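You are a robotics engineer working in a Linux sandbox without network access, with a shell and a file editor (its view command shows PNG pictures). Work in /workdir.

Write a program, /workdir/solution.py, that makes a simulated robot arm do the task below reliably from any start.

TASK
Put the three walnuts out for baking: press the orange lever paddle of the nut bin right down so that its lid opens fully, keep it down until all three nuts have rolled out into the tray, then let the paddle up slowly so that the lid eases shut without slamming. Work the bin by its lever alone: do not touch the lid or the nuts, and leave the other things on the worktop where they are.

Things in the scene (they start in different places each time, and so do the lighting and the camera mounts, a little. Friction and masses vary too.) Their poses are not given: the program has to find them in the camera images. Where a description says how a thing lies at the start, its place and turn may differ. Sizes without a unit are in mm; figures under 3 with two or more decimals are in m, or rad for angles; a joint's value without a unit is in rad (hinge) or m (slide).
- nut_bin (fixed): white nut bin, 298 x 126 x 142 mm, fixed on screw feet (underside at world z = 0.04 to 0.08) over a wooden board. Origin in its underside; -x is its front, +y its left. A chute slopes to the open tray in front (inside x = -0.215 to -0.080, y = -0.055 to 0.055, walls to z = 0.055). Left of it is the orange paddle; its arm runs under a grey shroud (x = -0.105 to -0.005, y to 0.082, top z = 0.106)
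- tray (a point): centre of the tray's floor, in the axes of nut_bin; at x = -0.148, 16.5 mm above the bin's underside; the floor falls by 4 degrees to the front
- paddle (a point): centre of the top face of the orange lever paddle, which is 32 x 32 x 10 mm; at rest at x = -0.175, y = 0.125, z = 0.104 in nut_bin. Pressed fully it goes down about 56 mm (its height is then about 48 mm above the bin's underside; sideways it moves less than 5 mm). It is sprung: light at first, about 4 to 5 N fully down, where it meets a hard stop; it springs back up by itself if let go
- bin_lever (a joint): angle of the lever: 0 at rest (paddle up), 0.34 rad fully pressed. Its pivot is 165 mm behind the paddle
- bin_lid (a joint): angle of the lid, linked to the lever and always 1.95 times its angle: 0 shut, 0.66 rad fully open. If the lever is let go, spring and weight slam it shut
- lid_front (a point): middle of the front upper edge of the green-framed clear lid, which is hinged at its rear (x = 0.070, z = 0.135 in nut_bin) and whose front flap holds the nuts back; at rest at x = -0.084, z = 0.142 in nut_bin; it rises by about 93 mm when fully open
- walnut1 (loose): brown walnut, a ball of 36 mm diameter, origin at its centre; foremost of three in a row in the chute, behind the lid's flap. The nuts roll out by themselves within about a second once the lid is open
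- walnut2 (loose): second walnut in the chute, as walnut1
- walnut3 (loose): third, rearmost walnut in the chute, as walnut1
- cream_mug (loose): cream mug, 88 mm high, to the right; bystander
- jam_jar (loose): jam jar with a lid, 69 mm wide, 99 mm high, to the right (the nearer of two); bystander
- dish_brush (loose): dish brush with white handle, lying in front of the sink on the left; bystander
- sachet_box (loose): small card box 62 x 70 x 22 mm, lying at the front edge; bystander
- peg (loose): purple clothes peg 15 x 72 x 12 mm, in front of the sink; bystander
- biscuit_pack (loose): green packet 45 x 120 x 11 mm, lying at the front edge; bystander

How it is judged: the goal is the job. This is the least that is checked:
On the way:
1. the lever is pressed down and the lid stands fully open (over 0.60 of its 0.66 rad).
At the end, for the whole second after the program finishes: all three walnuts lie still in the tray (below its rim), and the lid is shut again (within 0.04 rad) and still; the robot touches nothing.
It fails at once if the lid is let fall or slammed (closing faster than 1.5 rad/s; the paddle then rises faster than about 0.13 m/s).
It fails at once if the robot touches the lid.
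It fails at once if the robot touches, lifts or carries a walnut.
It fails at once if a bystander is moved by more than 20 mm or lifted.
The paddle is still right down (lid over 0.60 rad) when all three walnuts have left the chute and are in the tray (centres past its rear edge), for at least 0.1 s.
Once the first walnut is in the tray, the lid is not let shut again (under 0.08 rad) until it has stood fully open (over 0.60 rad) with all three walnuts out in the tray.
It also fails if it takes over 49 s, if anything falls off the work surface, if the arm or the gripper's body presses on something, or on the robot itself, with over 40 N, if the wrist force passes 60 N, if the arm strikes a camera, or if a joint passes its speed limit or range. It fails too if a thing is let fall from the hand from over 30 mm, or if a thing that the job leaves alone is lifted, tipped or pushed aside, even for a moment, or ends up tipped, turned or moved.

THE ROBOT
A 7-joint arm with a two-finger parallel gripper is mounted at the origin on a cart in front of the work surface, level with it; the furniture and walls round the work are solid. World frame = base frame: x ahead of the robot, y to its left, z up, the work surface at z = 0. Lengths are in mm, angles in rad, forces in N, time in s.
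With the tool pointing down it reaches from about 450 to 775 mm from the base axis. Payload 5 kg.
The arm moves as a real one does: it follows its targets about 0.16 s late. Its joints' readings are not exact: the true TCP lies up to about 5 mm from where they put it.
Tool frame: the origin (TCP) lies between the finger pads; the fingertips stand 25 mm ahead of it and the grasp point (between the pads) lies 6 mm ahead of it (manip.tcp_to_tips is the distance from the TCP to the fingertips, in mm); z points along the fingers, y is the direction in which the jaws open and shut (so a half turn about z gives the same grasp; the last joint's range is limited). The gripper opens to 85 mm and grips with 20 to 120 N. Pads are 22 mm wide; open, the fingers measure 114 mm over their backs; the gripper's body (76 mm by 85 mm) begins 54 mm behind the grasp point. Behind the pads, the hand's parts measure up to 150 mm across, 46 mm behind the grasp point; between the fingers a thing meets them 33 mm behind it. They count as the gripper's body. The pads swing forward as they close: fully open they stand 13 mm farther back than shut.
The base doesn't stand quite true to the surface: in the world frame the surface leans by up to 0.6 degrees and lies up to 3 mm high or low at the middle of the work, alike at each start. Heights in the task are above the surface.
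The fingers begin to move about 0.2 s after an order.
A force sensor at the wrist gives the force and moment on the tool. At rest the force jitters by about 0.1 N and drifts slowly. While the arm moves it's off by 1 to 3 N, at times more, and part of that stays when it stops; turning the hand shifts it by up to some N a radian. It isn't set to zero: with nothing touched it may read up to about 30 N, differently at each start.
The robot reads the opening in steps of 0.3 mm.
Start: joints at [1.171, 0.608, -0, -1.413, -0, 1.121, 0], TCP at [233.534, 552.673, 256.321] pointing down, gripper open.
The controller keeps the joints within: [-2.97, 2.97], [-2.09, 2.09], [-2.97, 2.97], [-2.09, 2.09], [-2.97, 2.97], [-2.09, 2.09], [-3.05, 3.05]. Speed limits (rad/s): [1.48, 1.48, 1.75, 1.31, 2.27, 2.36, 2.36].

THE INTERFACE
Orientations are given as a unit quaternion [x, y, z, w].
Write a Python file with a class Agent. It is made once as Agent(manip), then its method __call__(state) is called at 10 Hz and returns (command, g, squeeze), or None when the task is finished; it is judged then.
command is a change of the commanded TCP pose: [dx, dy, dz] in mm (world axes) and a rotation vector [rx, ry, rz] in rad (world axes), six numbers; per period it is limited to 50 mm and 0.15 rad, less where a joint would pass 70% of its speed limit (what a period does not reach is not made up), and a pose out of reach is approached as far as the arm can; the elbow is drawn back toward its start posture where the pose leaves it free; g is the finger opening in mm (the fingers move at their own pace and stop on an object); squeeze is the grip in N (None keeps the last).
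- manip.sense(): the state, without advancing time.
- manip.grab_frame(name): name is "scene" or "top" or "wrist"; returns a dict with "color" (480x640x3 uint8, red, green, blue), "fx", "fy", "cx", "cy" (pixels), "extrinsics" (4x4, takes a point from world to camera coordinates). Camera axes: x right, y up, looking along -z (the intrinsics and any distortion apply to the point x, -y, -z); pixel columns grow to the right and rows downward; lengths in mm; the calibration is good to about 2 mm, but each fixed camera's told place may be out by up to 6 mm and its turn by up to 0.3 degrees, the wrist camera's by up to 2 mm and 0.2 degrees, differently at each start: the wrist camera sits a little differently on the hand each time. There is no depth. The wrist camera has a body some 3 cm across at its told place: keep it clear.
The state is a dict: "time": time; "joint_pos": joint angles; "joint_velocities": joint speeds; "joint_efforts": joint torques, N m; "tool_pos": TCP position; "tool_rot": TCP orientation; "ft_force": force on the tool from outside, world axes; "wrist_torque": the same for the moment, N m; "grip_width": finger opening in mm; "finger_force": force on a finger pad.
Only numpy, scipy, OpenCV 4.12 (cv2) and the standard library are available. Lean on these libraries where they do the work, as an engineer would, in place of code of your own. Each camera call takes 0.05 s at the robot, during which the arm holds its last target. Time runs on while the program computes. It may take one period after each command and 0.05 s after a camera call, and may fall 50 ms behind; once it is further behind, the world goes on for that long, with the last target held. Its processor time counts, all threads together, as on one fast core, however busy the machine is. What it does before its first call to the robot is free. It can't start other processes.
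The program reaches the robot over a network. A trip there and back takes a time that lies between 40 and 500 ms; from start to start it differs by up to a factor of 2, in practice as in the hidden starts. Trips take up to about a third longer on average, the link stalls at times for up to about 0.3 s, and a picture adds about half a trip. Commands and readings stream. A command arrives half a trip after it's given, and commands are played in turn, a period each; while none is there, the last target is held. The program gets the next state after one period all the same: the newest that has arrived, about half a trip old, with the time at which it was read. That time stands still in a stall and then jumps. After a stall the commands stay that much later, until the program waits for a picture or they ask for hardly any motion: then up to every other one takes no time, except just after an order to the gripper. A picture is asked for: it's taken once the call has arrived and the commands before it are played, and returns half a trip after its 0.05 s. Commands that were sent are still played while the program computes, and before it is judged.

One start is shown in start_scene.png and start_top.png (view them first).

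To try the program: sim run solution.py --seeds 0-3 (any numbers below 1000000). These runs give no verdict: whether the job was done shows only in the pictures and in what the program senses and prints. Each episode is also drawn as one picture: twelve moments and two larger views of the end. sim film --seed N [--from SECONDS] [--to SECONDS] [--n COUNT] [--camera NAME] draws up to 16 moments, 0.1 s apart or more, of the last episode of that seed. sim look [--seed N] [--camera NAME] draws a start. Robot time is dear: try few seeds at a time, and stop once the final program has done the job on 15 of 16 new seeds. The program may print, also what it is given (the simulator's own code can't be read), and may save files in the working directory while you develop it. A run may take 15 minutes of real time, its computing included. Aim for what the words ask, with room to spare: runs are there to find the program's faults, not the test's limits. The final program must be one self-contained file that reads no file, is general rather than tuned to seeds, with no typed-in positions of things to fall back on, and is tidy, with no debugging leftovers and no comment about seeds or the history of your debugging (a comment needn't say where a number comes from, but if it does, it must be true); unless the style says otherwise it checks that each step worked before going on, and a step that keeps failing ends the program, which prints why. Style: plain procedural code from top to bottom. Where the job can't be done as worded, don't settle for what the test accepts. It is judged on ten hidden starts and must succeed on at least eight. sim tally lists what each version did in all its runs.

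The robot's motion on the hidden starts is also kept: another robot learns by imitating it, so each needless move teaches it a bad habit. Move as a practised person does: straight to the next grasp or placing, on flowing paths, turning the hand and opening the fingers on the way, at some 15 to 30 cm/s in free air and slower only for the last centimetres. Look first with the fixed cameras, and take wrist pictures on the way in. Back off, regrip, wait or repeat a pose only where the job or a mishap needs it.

View /workdir/start_scene.png

View /workdir/start_top.png

```bash
cd /workdir; ls -la; sim --help; sim run --help; sim look --help; sim film --help; python3 -V; nproc
```

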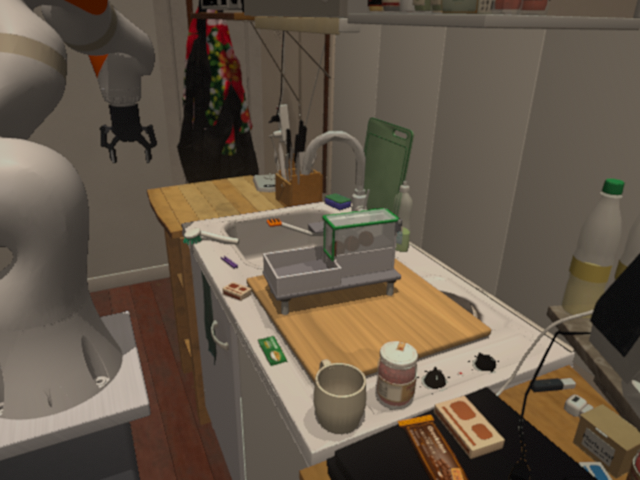

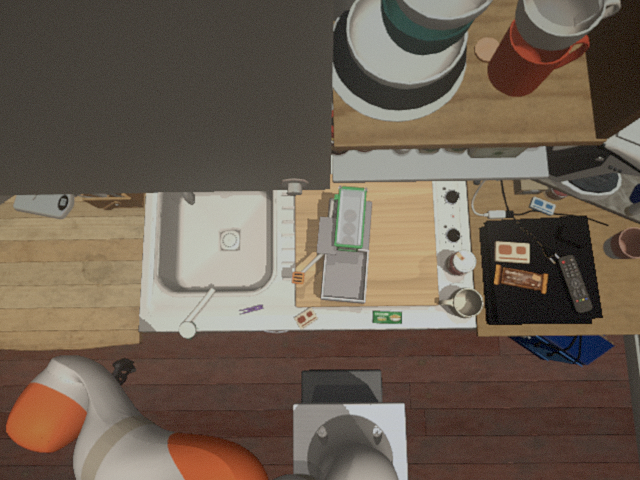

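```text
total 892
drwxr-xr-x  3 agent agent   4096 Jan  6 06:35 .
drwxr-xr-x 23 root  root    4096 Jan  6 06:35 ..
drwxr-xr-x  2 agent agent   4096 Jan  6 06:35 pics
-rw-r--r--  1 agent agent 372358 Jan  1  1970 start_scene.png
-rw-r--r--  1 agent agent 524343 Jan  1  1970 start_top.png
usage: sim [-h] {run,look,film,tally} ...

positional arguments:
  {run,look,film,tally}

options:
  -h, --help            show this help message and exit
usage: sim run [-h] [--seeds SEEDS] [--film] program

positional arguments:
  program

options:
  -h, --help     show this help message and exit
  --seeds SEEDS
  --film
usage: sim look [-h] [--seed SEED] [--camera CAMERA]

options:
  -h, --help       show this help message and exit
  --seed SEED
  --camera CAMERA
usage: sim film [-h] [--seed SEED] [--from START] [--to STOP] [--n N]
                [--camera CAMERA]

options:
  -h, --help       show this help message and exit
  --seed SEED
  --from START
  --to STOP
  --n N
  --camera CAMERA
Python 3.13.15
4
```

```bash
cd /workdir; mkdir -p data; cat > probe.py <<'E'
import numpy as np, pickle, time, os
class Agent:
    def __init__(s, m): s.m=m
    def __call__(s, st):
        d={'st':st}
        for n in ('scene','top','wrist'):
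            d[n]=s.m.grab_frame(n)
            print(n, s.m.sense()['time'])
        k=len(os.listdir('/workdir/data'))
        pickle.dump(d,open(f'/workdir/data/p{k}.pkl','wb'))
        print(st, s.m.tcp_to_tips, [a for a in dir(s.m) if a[0]!='_'])
        for n in ('scene','top','wrist'):
            print(n,{k:v for k,v in d[n].items() if k!='color'})
        return None
E
time sim run probe.py --seeds 0; ls data pics; sim look --seed 1; sim look --seed 1 --camera wrist
```

```text
seed 0: ran (2.55 s)
  peaks (forces smoothed over 0.04 s; joint_speed as a share of its limit): {'wrist_N': 0.03, 'joint_speed': 0.0}
  printed:
    scene 0.2667
    top 0.7
    wrist 1.1417
    {'time': 0.0, 'joint_pos': array([ 1.17099679e+00,  6.07798366e-01,  6.27660550e-06, -1.41319829e+00,
           -1.19635988e-08,  1.12059115e+00,  6.26673272e-06]), 'joint_velocities': array([-0.00159977, -0.00084109, -0.00119407, -0.00044576,  0.00069432,
            0.00223176,  0.00025731]), 'joint_efforts': array([ 1.39431399e-01, -5.85416921e+01, -3.99773697e-01,  2.37886453e+01,
           -6.26700801e-01,  9.97083795e-03,  9.06650185e-03]), 'tool_pos': array([233.53358447, 552.67661264, 256.32269106]), 'tool_rot': array([ 8.33437076e-01,  5.52614369e-01,  1.03482420e-06, -2.83003016e-06]), 'ft_force': array([  4.5767643 ,   8.80933383, -14.75644974]), 'wrist_torque': array([ 0.20913521, -0.26950491, -0.09717632]), 'finger_force': 0.0, 'grip_width': 85.49999999999999} 25.0 ['Unreachable', 'grab_frame', 'sense', 'tcp_to_tips']
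    scene {'fx': 483.2788376703759, 'fy': 483.2788376703759, 'cx': 318.8672661416502, 'cy': 231.89468129217863, 'extrinsics': array([[ 8.94803373e-01, -4.45639721e-01, -2.70585141e-02,
            -4.90224652e+02],
           [ 2.02697368e-01,  3.51502194e-01,  9.13980298e-01,
            -2.72580412e+02],
           [-3.97794798e-01, -8.23317342e-01,  4.04855347e-01,
            -9.20193026e+02],
           [ 0.00000000e+00,  0.00000000e+00,  0.00000000e+00,
             1.00000000e+00]])}
    top {'fx': 479.1420370569594, 'fy': 479.1420370569594, 'cx': 314.8288596475986, 'cy': 234.834679506311, 'extrinsics': array([[ 2.59861896e-03, -9.99996609e-01,  1.72739836e-04,
             8.21442779e+01],
           [ 9.84771353e-01,  2.58908256e-03,  1.73835208e-01,
            -6.21330305e+02],
           [-1.73835066e-01, -2.81622227e-04,  9.84774741e-01,
            -1.35467088e+03],
           [ 0.00000000e+00,  0.00000000e+00,  0.00000000e+00,
             1.00000000e+00]])}
    wrist {'fx': 500.806378144247, 'fy': 500.806378144247, 'cx': 318.47486965871144, 'cy': 240.55827101512364, 'extrinsics': array([[ 9.21072323e-01, -3.89390363e-01, -9.60143277e-04,
             1.68396725e+01],
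           [ 3.69484952e-01,  8.74760623e-01, -3.13487993e-01,
            -5.28855408e+02],
           [ 1.22909099e-01,  2.88390356e-01,  9.49591679e-01,
            -5.69300656e+02],
           [ 0.00000000e+00,  0.00000000e+00,  0.00000000e+00,
             1.00000000e+00]])}
1 run
data:
p0.pkl

pics:
picture: /workdir/pics/look_1.png
picture: /workdir/pics/look_2.png

real	0m6.241s
user	0m0.025s
sys	0m0.000s
```

View /workdir/pics/look_1.png

View /workdir/pics/look_2.png

```bash
cd /workdir; ls -la pics; python3 -c "
import pickle,numpy as np,cv2
from scipy.spatial.transform import Rotation as R
np.set_printoptions(precision=3,suppress=True)
d=pickle.load(open('data/p0.pkl','rb'))
for n in ('scene','top','wrist'):
    print(n,np.linalg.inv(d[n]['extrinsics']))
T=np.eye(4);T[:3,:3]=R.from_quat(d['st']['tool_rot']).as_matrix();T[:3,3]=d['st']['tool_pos'];print(T)
print(np.linalg.inv(T)@np.linalg.inv(d['wrist']['extrinsics']))
a=cv2.resize(d['scene']['color'][180:340,230:430],None,fx=5,fy=5,interpolation=cv2.INTER_CUBIC)
b=cv2.resize(d['top']['color'][170:330,260:400],None,fx=5,fy=5,interpolation=cv2.INTER_CUBIC)
cv2.imwrite('pics/z.png',np.hstack([a,b])[...,::-1])
"
```

View /workdir/pics/z.png

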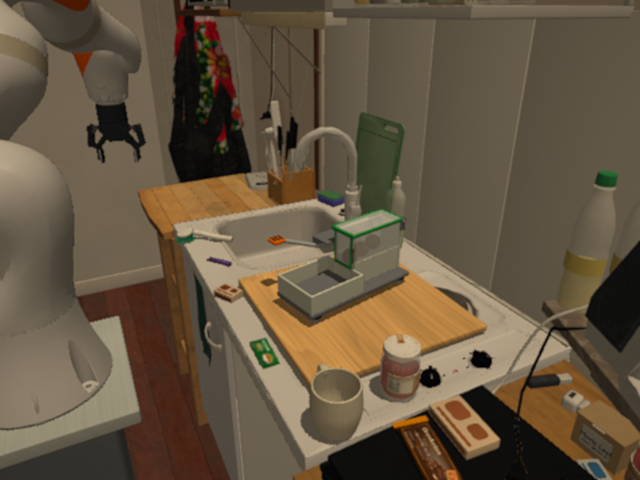

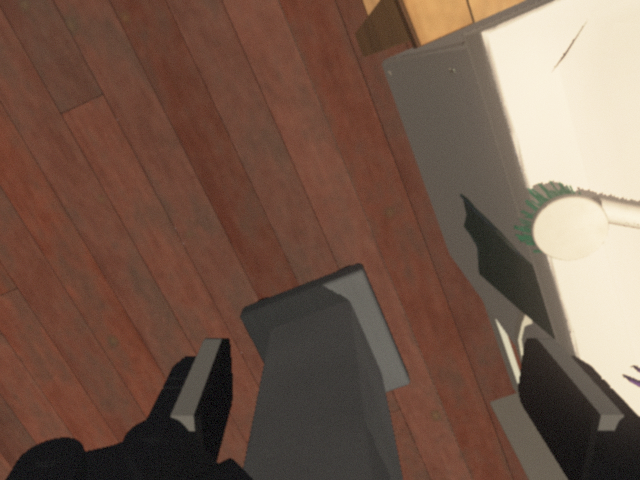

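```text
total 840
drwxr-xr-x 2 agent agent   4096 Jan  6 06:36 .
drwxr-xr-x 4 agent agent   4096 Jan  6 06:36 ..
-rw-r--r-- 1 agent agent 374509 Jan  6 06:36 look_1.png
-rw-r--r-- 1 agent agent 471809 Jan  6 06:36 look_2.png
scene [[   0.895    0.203   -0.398  127.858]
 [  -0.446    0.352   -0.823 -880.262]
 [  -0.027    0.914    0.405  608.413]
 [   0.       0.       0.       1.   ]]
top [[   0.003    0.985   -0.174  376.166]
 [  -1.       0.003   -0.      83.371]
 [   0.       0.174    0.985 1442.041]
 [   0.       0.       0.       1.   ]]
wrist [[  0.921   0.369   0.123 249.866]
 [ -0.389   0.875   0.288 633.36 ]
 [ -0.001  -0.313   0.95  374.83 ]
 [  0.      0.      0.      1.   ]]
[[  0.389   0.921  -0.    233.534]
 [  0.921  -0.389   0.    552.677]
 [  0.     -0.     -1.    256.323]
 [  0.      0.      0.      1.   ]]
[[  -0.       0.95     0.313   80.678]
 [   1.      -0.       0.001  -16.361]
 [   0.001    0.313   -0.95  -118.506]
 [   0.       0.       0.       1.   ]]
```

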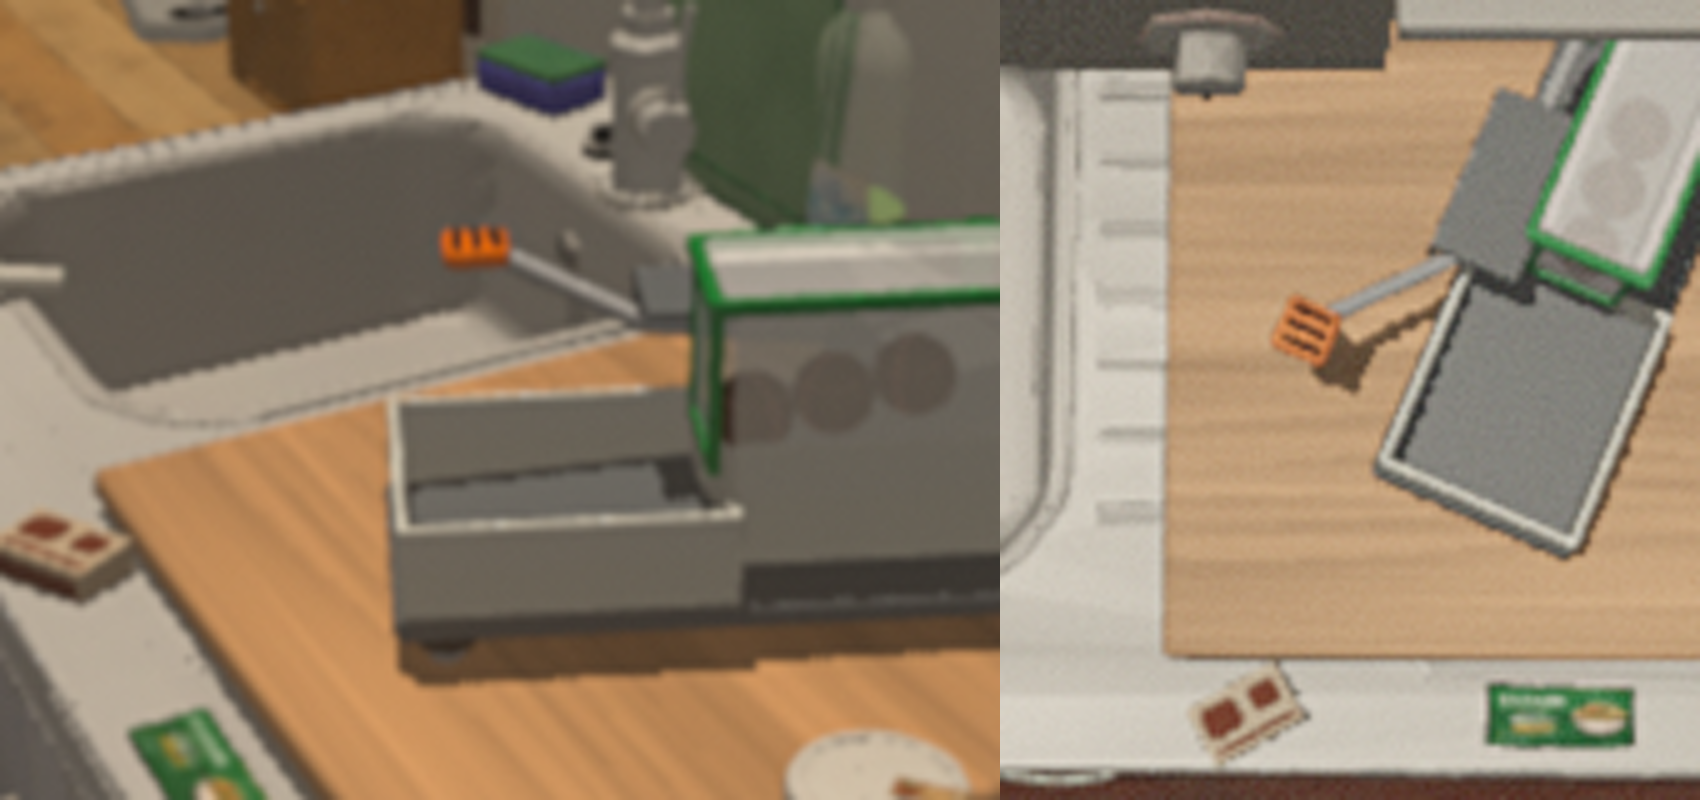

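```bash
cd /workdir; mkdir -p looks; for s in $(seq 2 17); do for c in top scene; do p=$(sim look --seed $s --camera $c | awk '{print $2}'); mv $p looks/${c}_$s.png; done; done
python3 -c "
import cv2,numpy as np
for c,sl in (('top',np.s_[140:350,220:460]),('scene',np.s_[150:360,210:450])):
    ims=[cv2.resize(cv2.imread(f'looks/{c}_{s}.png')[sl],None,fx=1.8,fy=1.8,interpolation=cv2.INTER_CUBIC) for s in range(2,18)]
    cv2.imwrite(f'pics/m_{c}.png',np.vstack([np.hstack(ims[i:i+4]) for i in range(0,16,4)]))
"
```

View /workdir/pics/m_top.png

View /workdir/pics/m_scene.png

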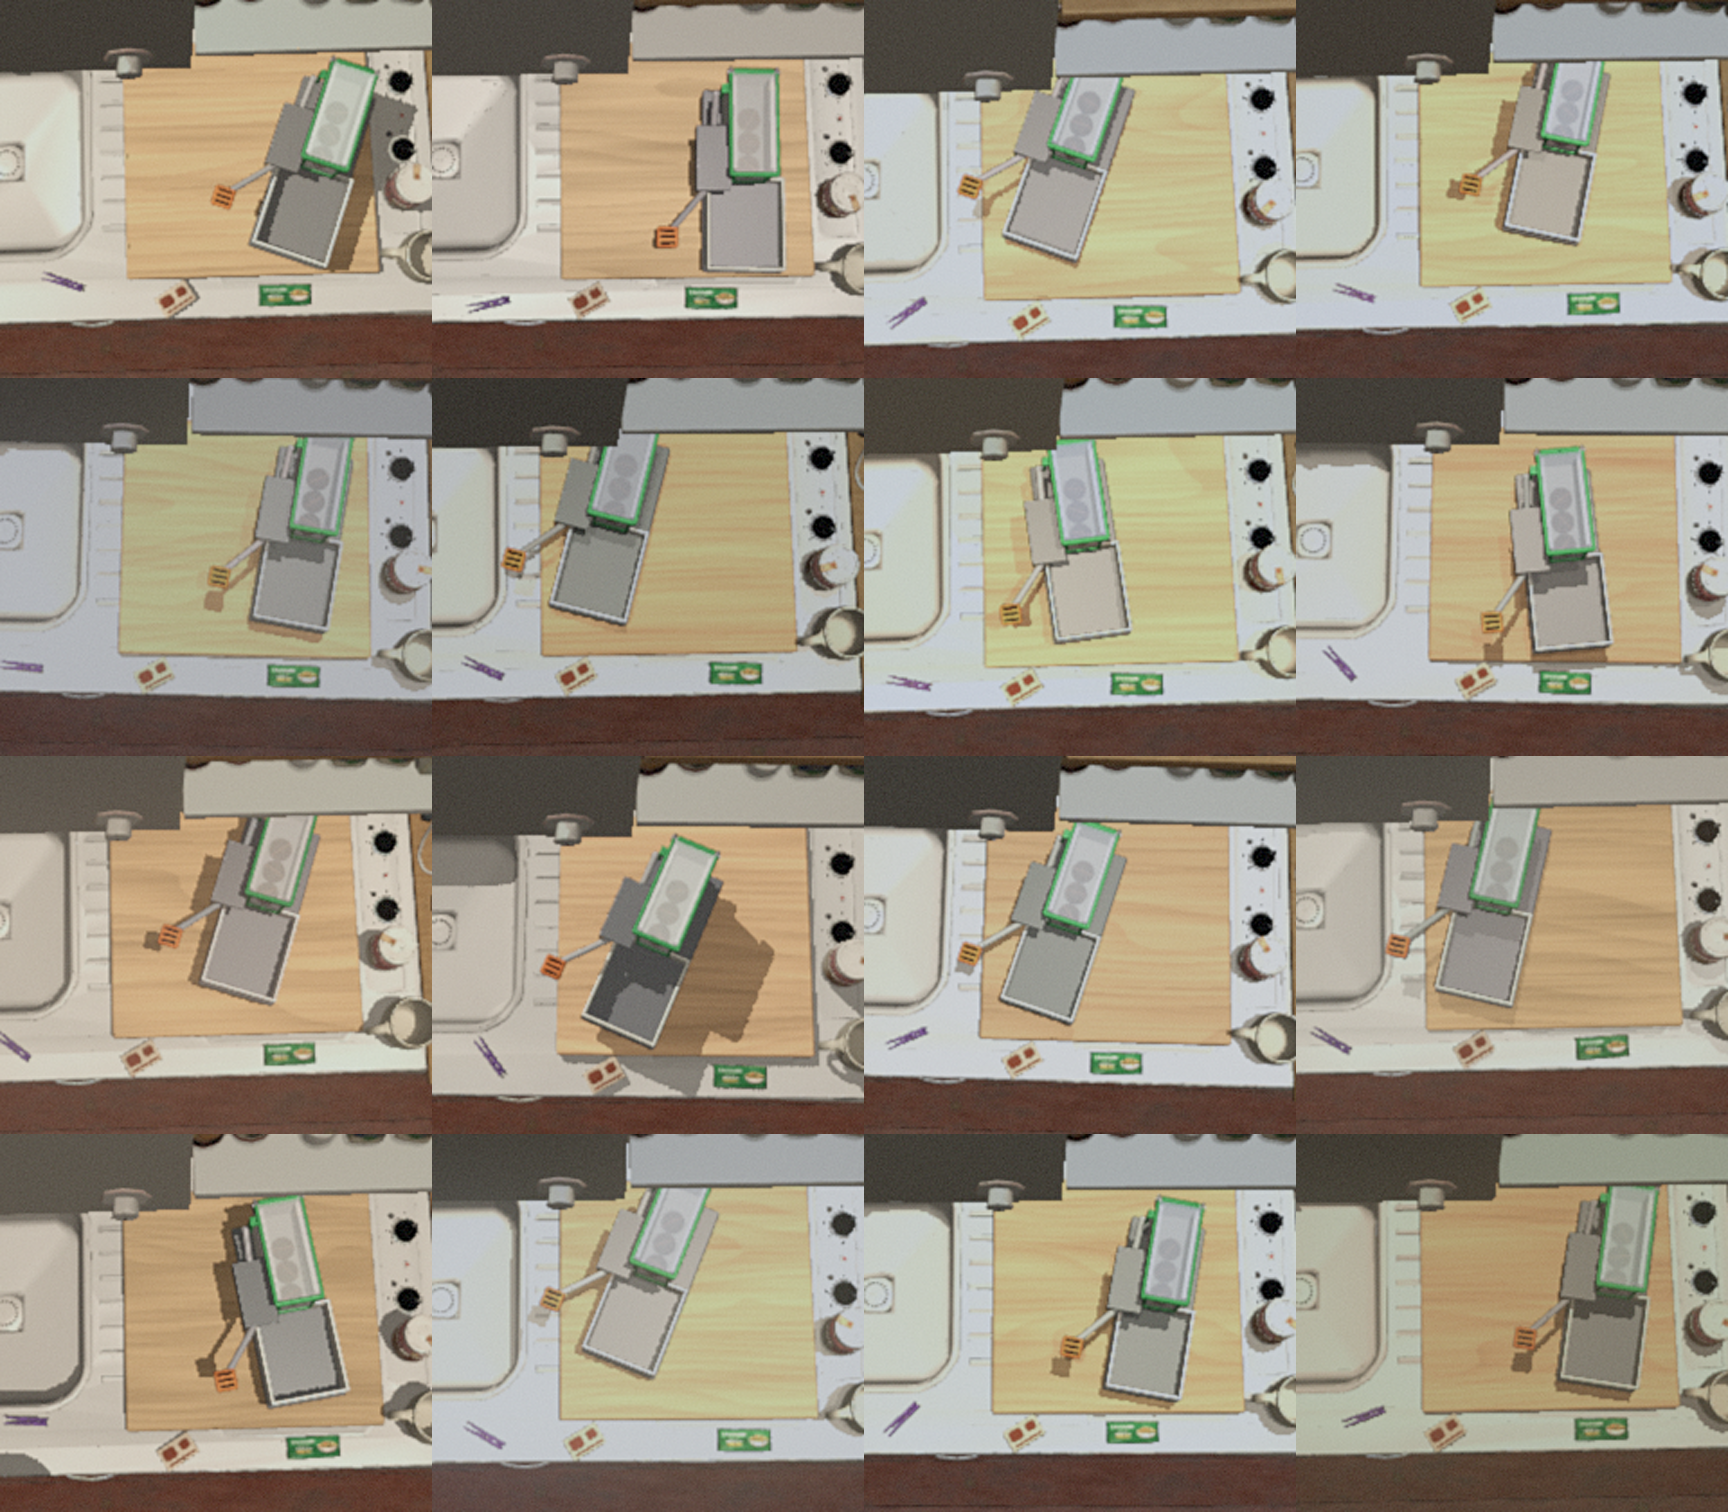

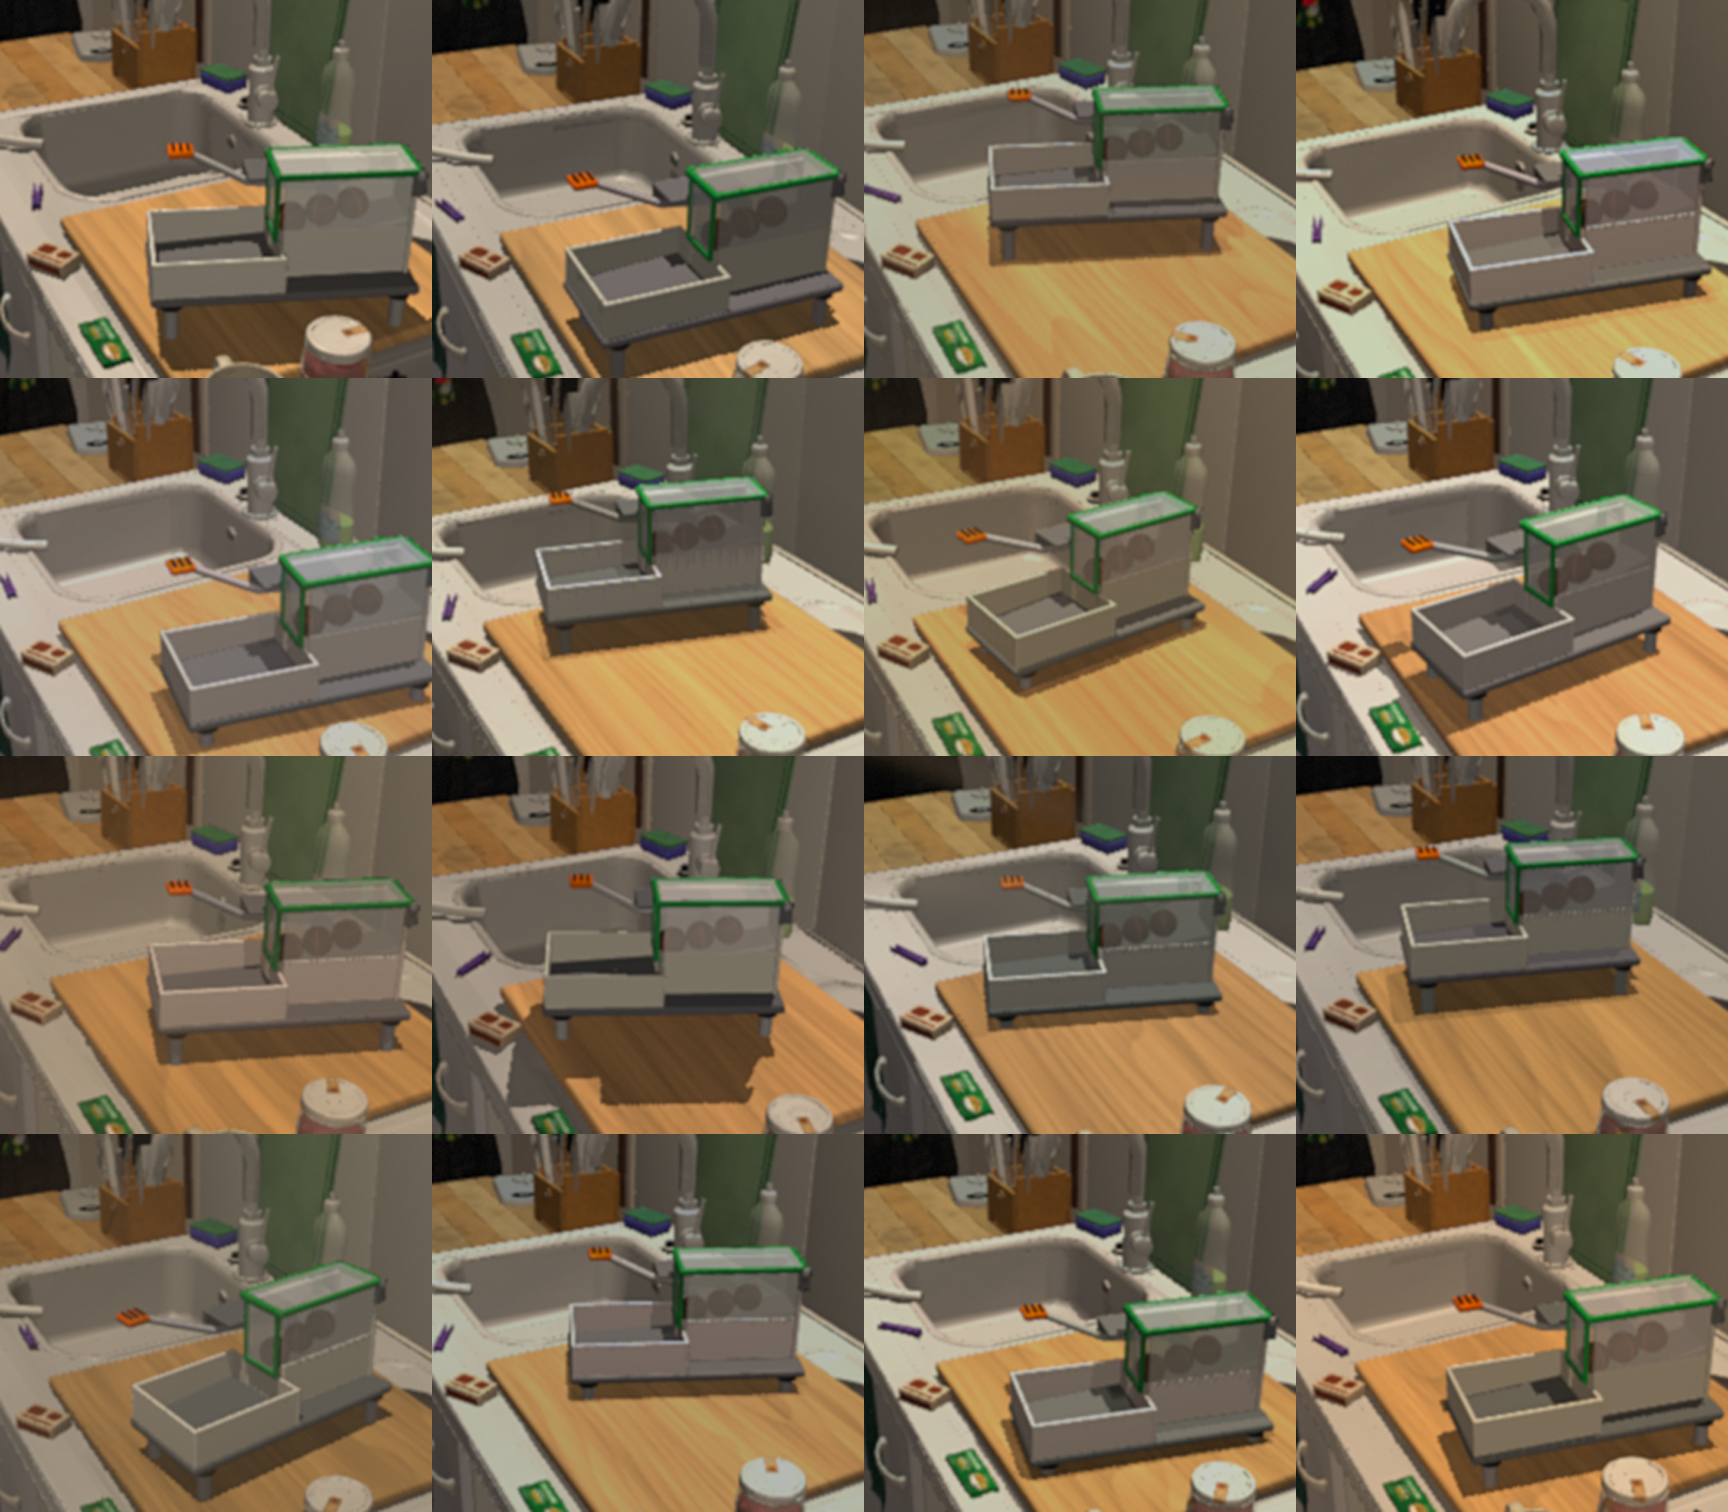

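```bash
cd /workdir; cat > probe.py <<'E'
import pickle, os
class Agent:
    def __init__(s, m): s.m=m
    def __call__(s, st):
        d={n:s.m.grab_frame(n) for n in ('scene','top')}
        k=len(os.listdir('/workdir/data'))
        pickle.dump(d,open(f'/workdir/data/p{k}.pkl','wb'))
        print(k,s.m.sense()['time'])
E
for s in 3 6 7 14; do sim run probe.py --seeds $s | tr '\n' ' '; echo; done
python3 -c "
import pickle,numpy as np,cv2
rows=[]
for k in range(5):
    d=pickle.load(open(f'data/p{k}.pkl','rb'));r=[]
    for n,sl in (('top',np.s_[140:350,220:460]),('scene',np.s_[150:360,210:450])):
        im=d[n]['color'][sl];f=im.astype(np.float32)
        g=(f[...,1]-np.maximum(f[...,0],f[...,2]))/(f[...,1]+20)
        r+=[im[...,::-1],cv2.cvtColor(np.clip(g*600,0,255).astype(np.uint8),8)]
    rows.append(np.hstack(r))
cv2.imwrite('pics/z.png',cv2.resize(np.vstack(rows),None,fx=1.7,fy=1.7))
"
```

View /workdir/pics/z.png

```text
seed 3: ran (1.88 s)   peaks (forces smoothed over 0.04 s; joint_speed as a share of its limit): {'wrist_N': 0.03, 'joint_speed': 0.0}   printed:     1 0.5083 1 run 
seed 6: ran (2.13 s)   peaks (forces smoothed over 0.04 s; joint_speed as a share of its limit): {'wrist_N': 0.03, 'joint_speed': 0.0}   printed:     2 0.725 1 run 
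seed 7: ran (2.07 s)   peaks (forces smoothed over 0.04 s; joint_speed as a share of its limit): {'wrist_N': 0.03, 'joint_speed': 0.0}   printed:     3 0.675 1 run 
seed 14: ran (2.13 s)   peaks (forces smoothed over 0.04 s; joint_speed as a share of its limit): {'wrist_N': 0.03, 'joint_speed': 0.0}   printed:     4 0.725 1 run
```

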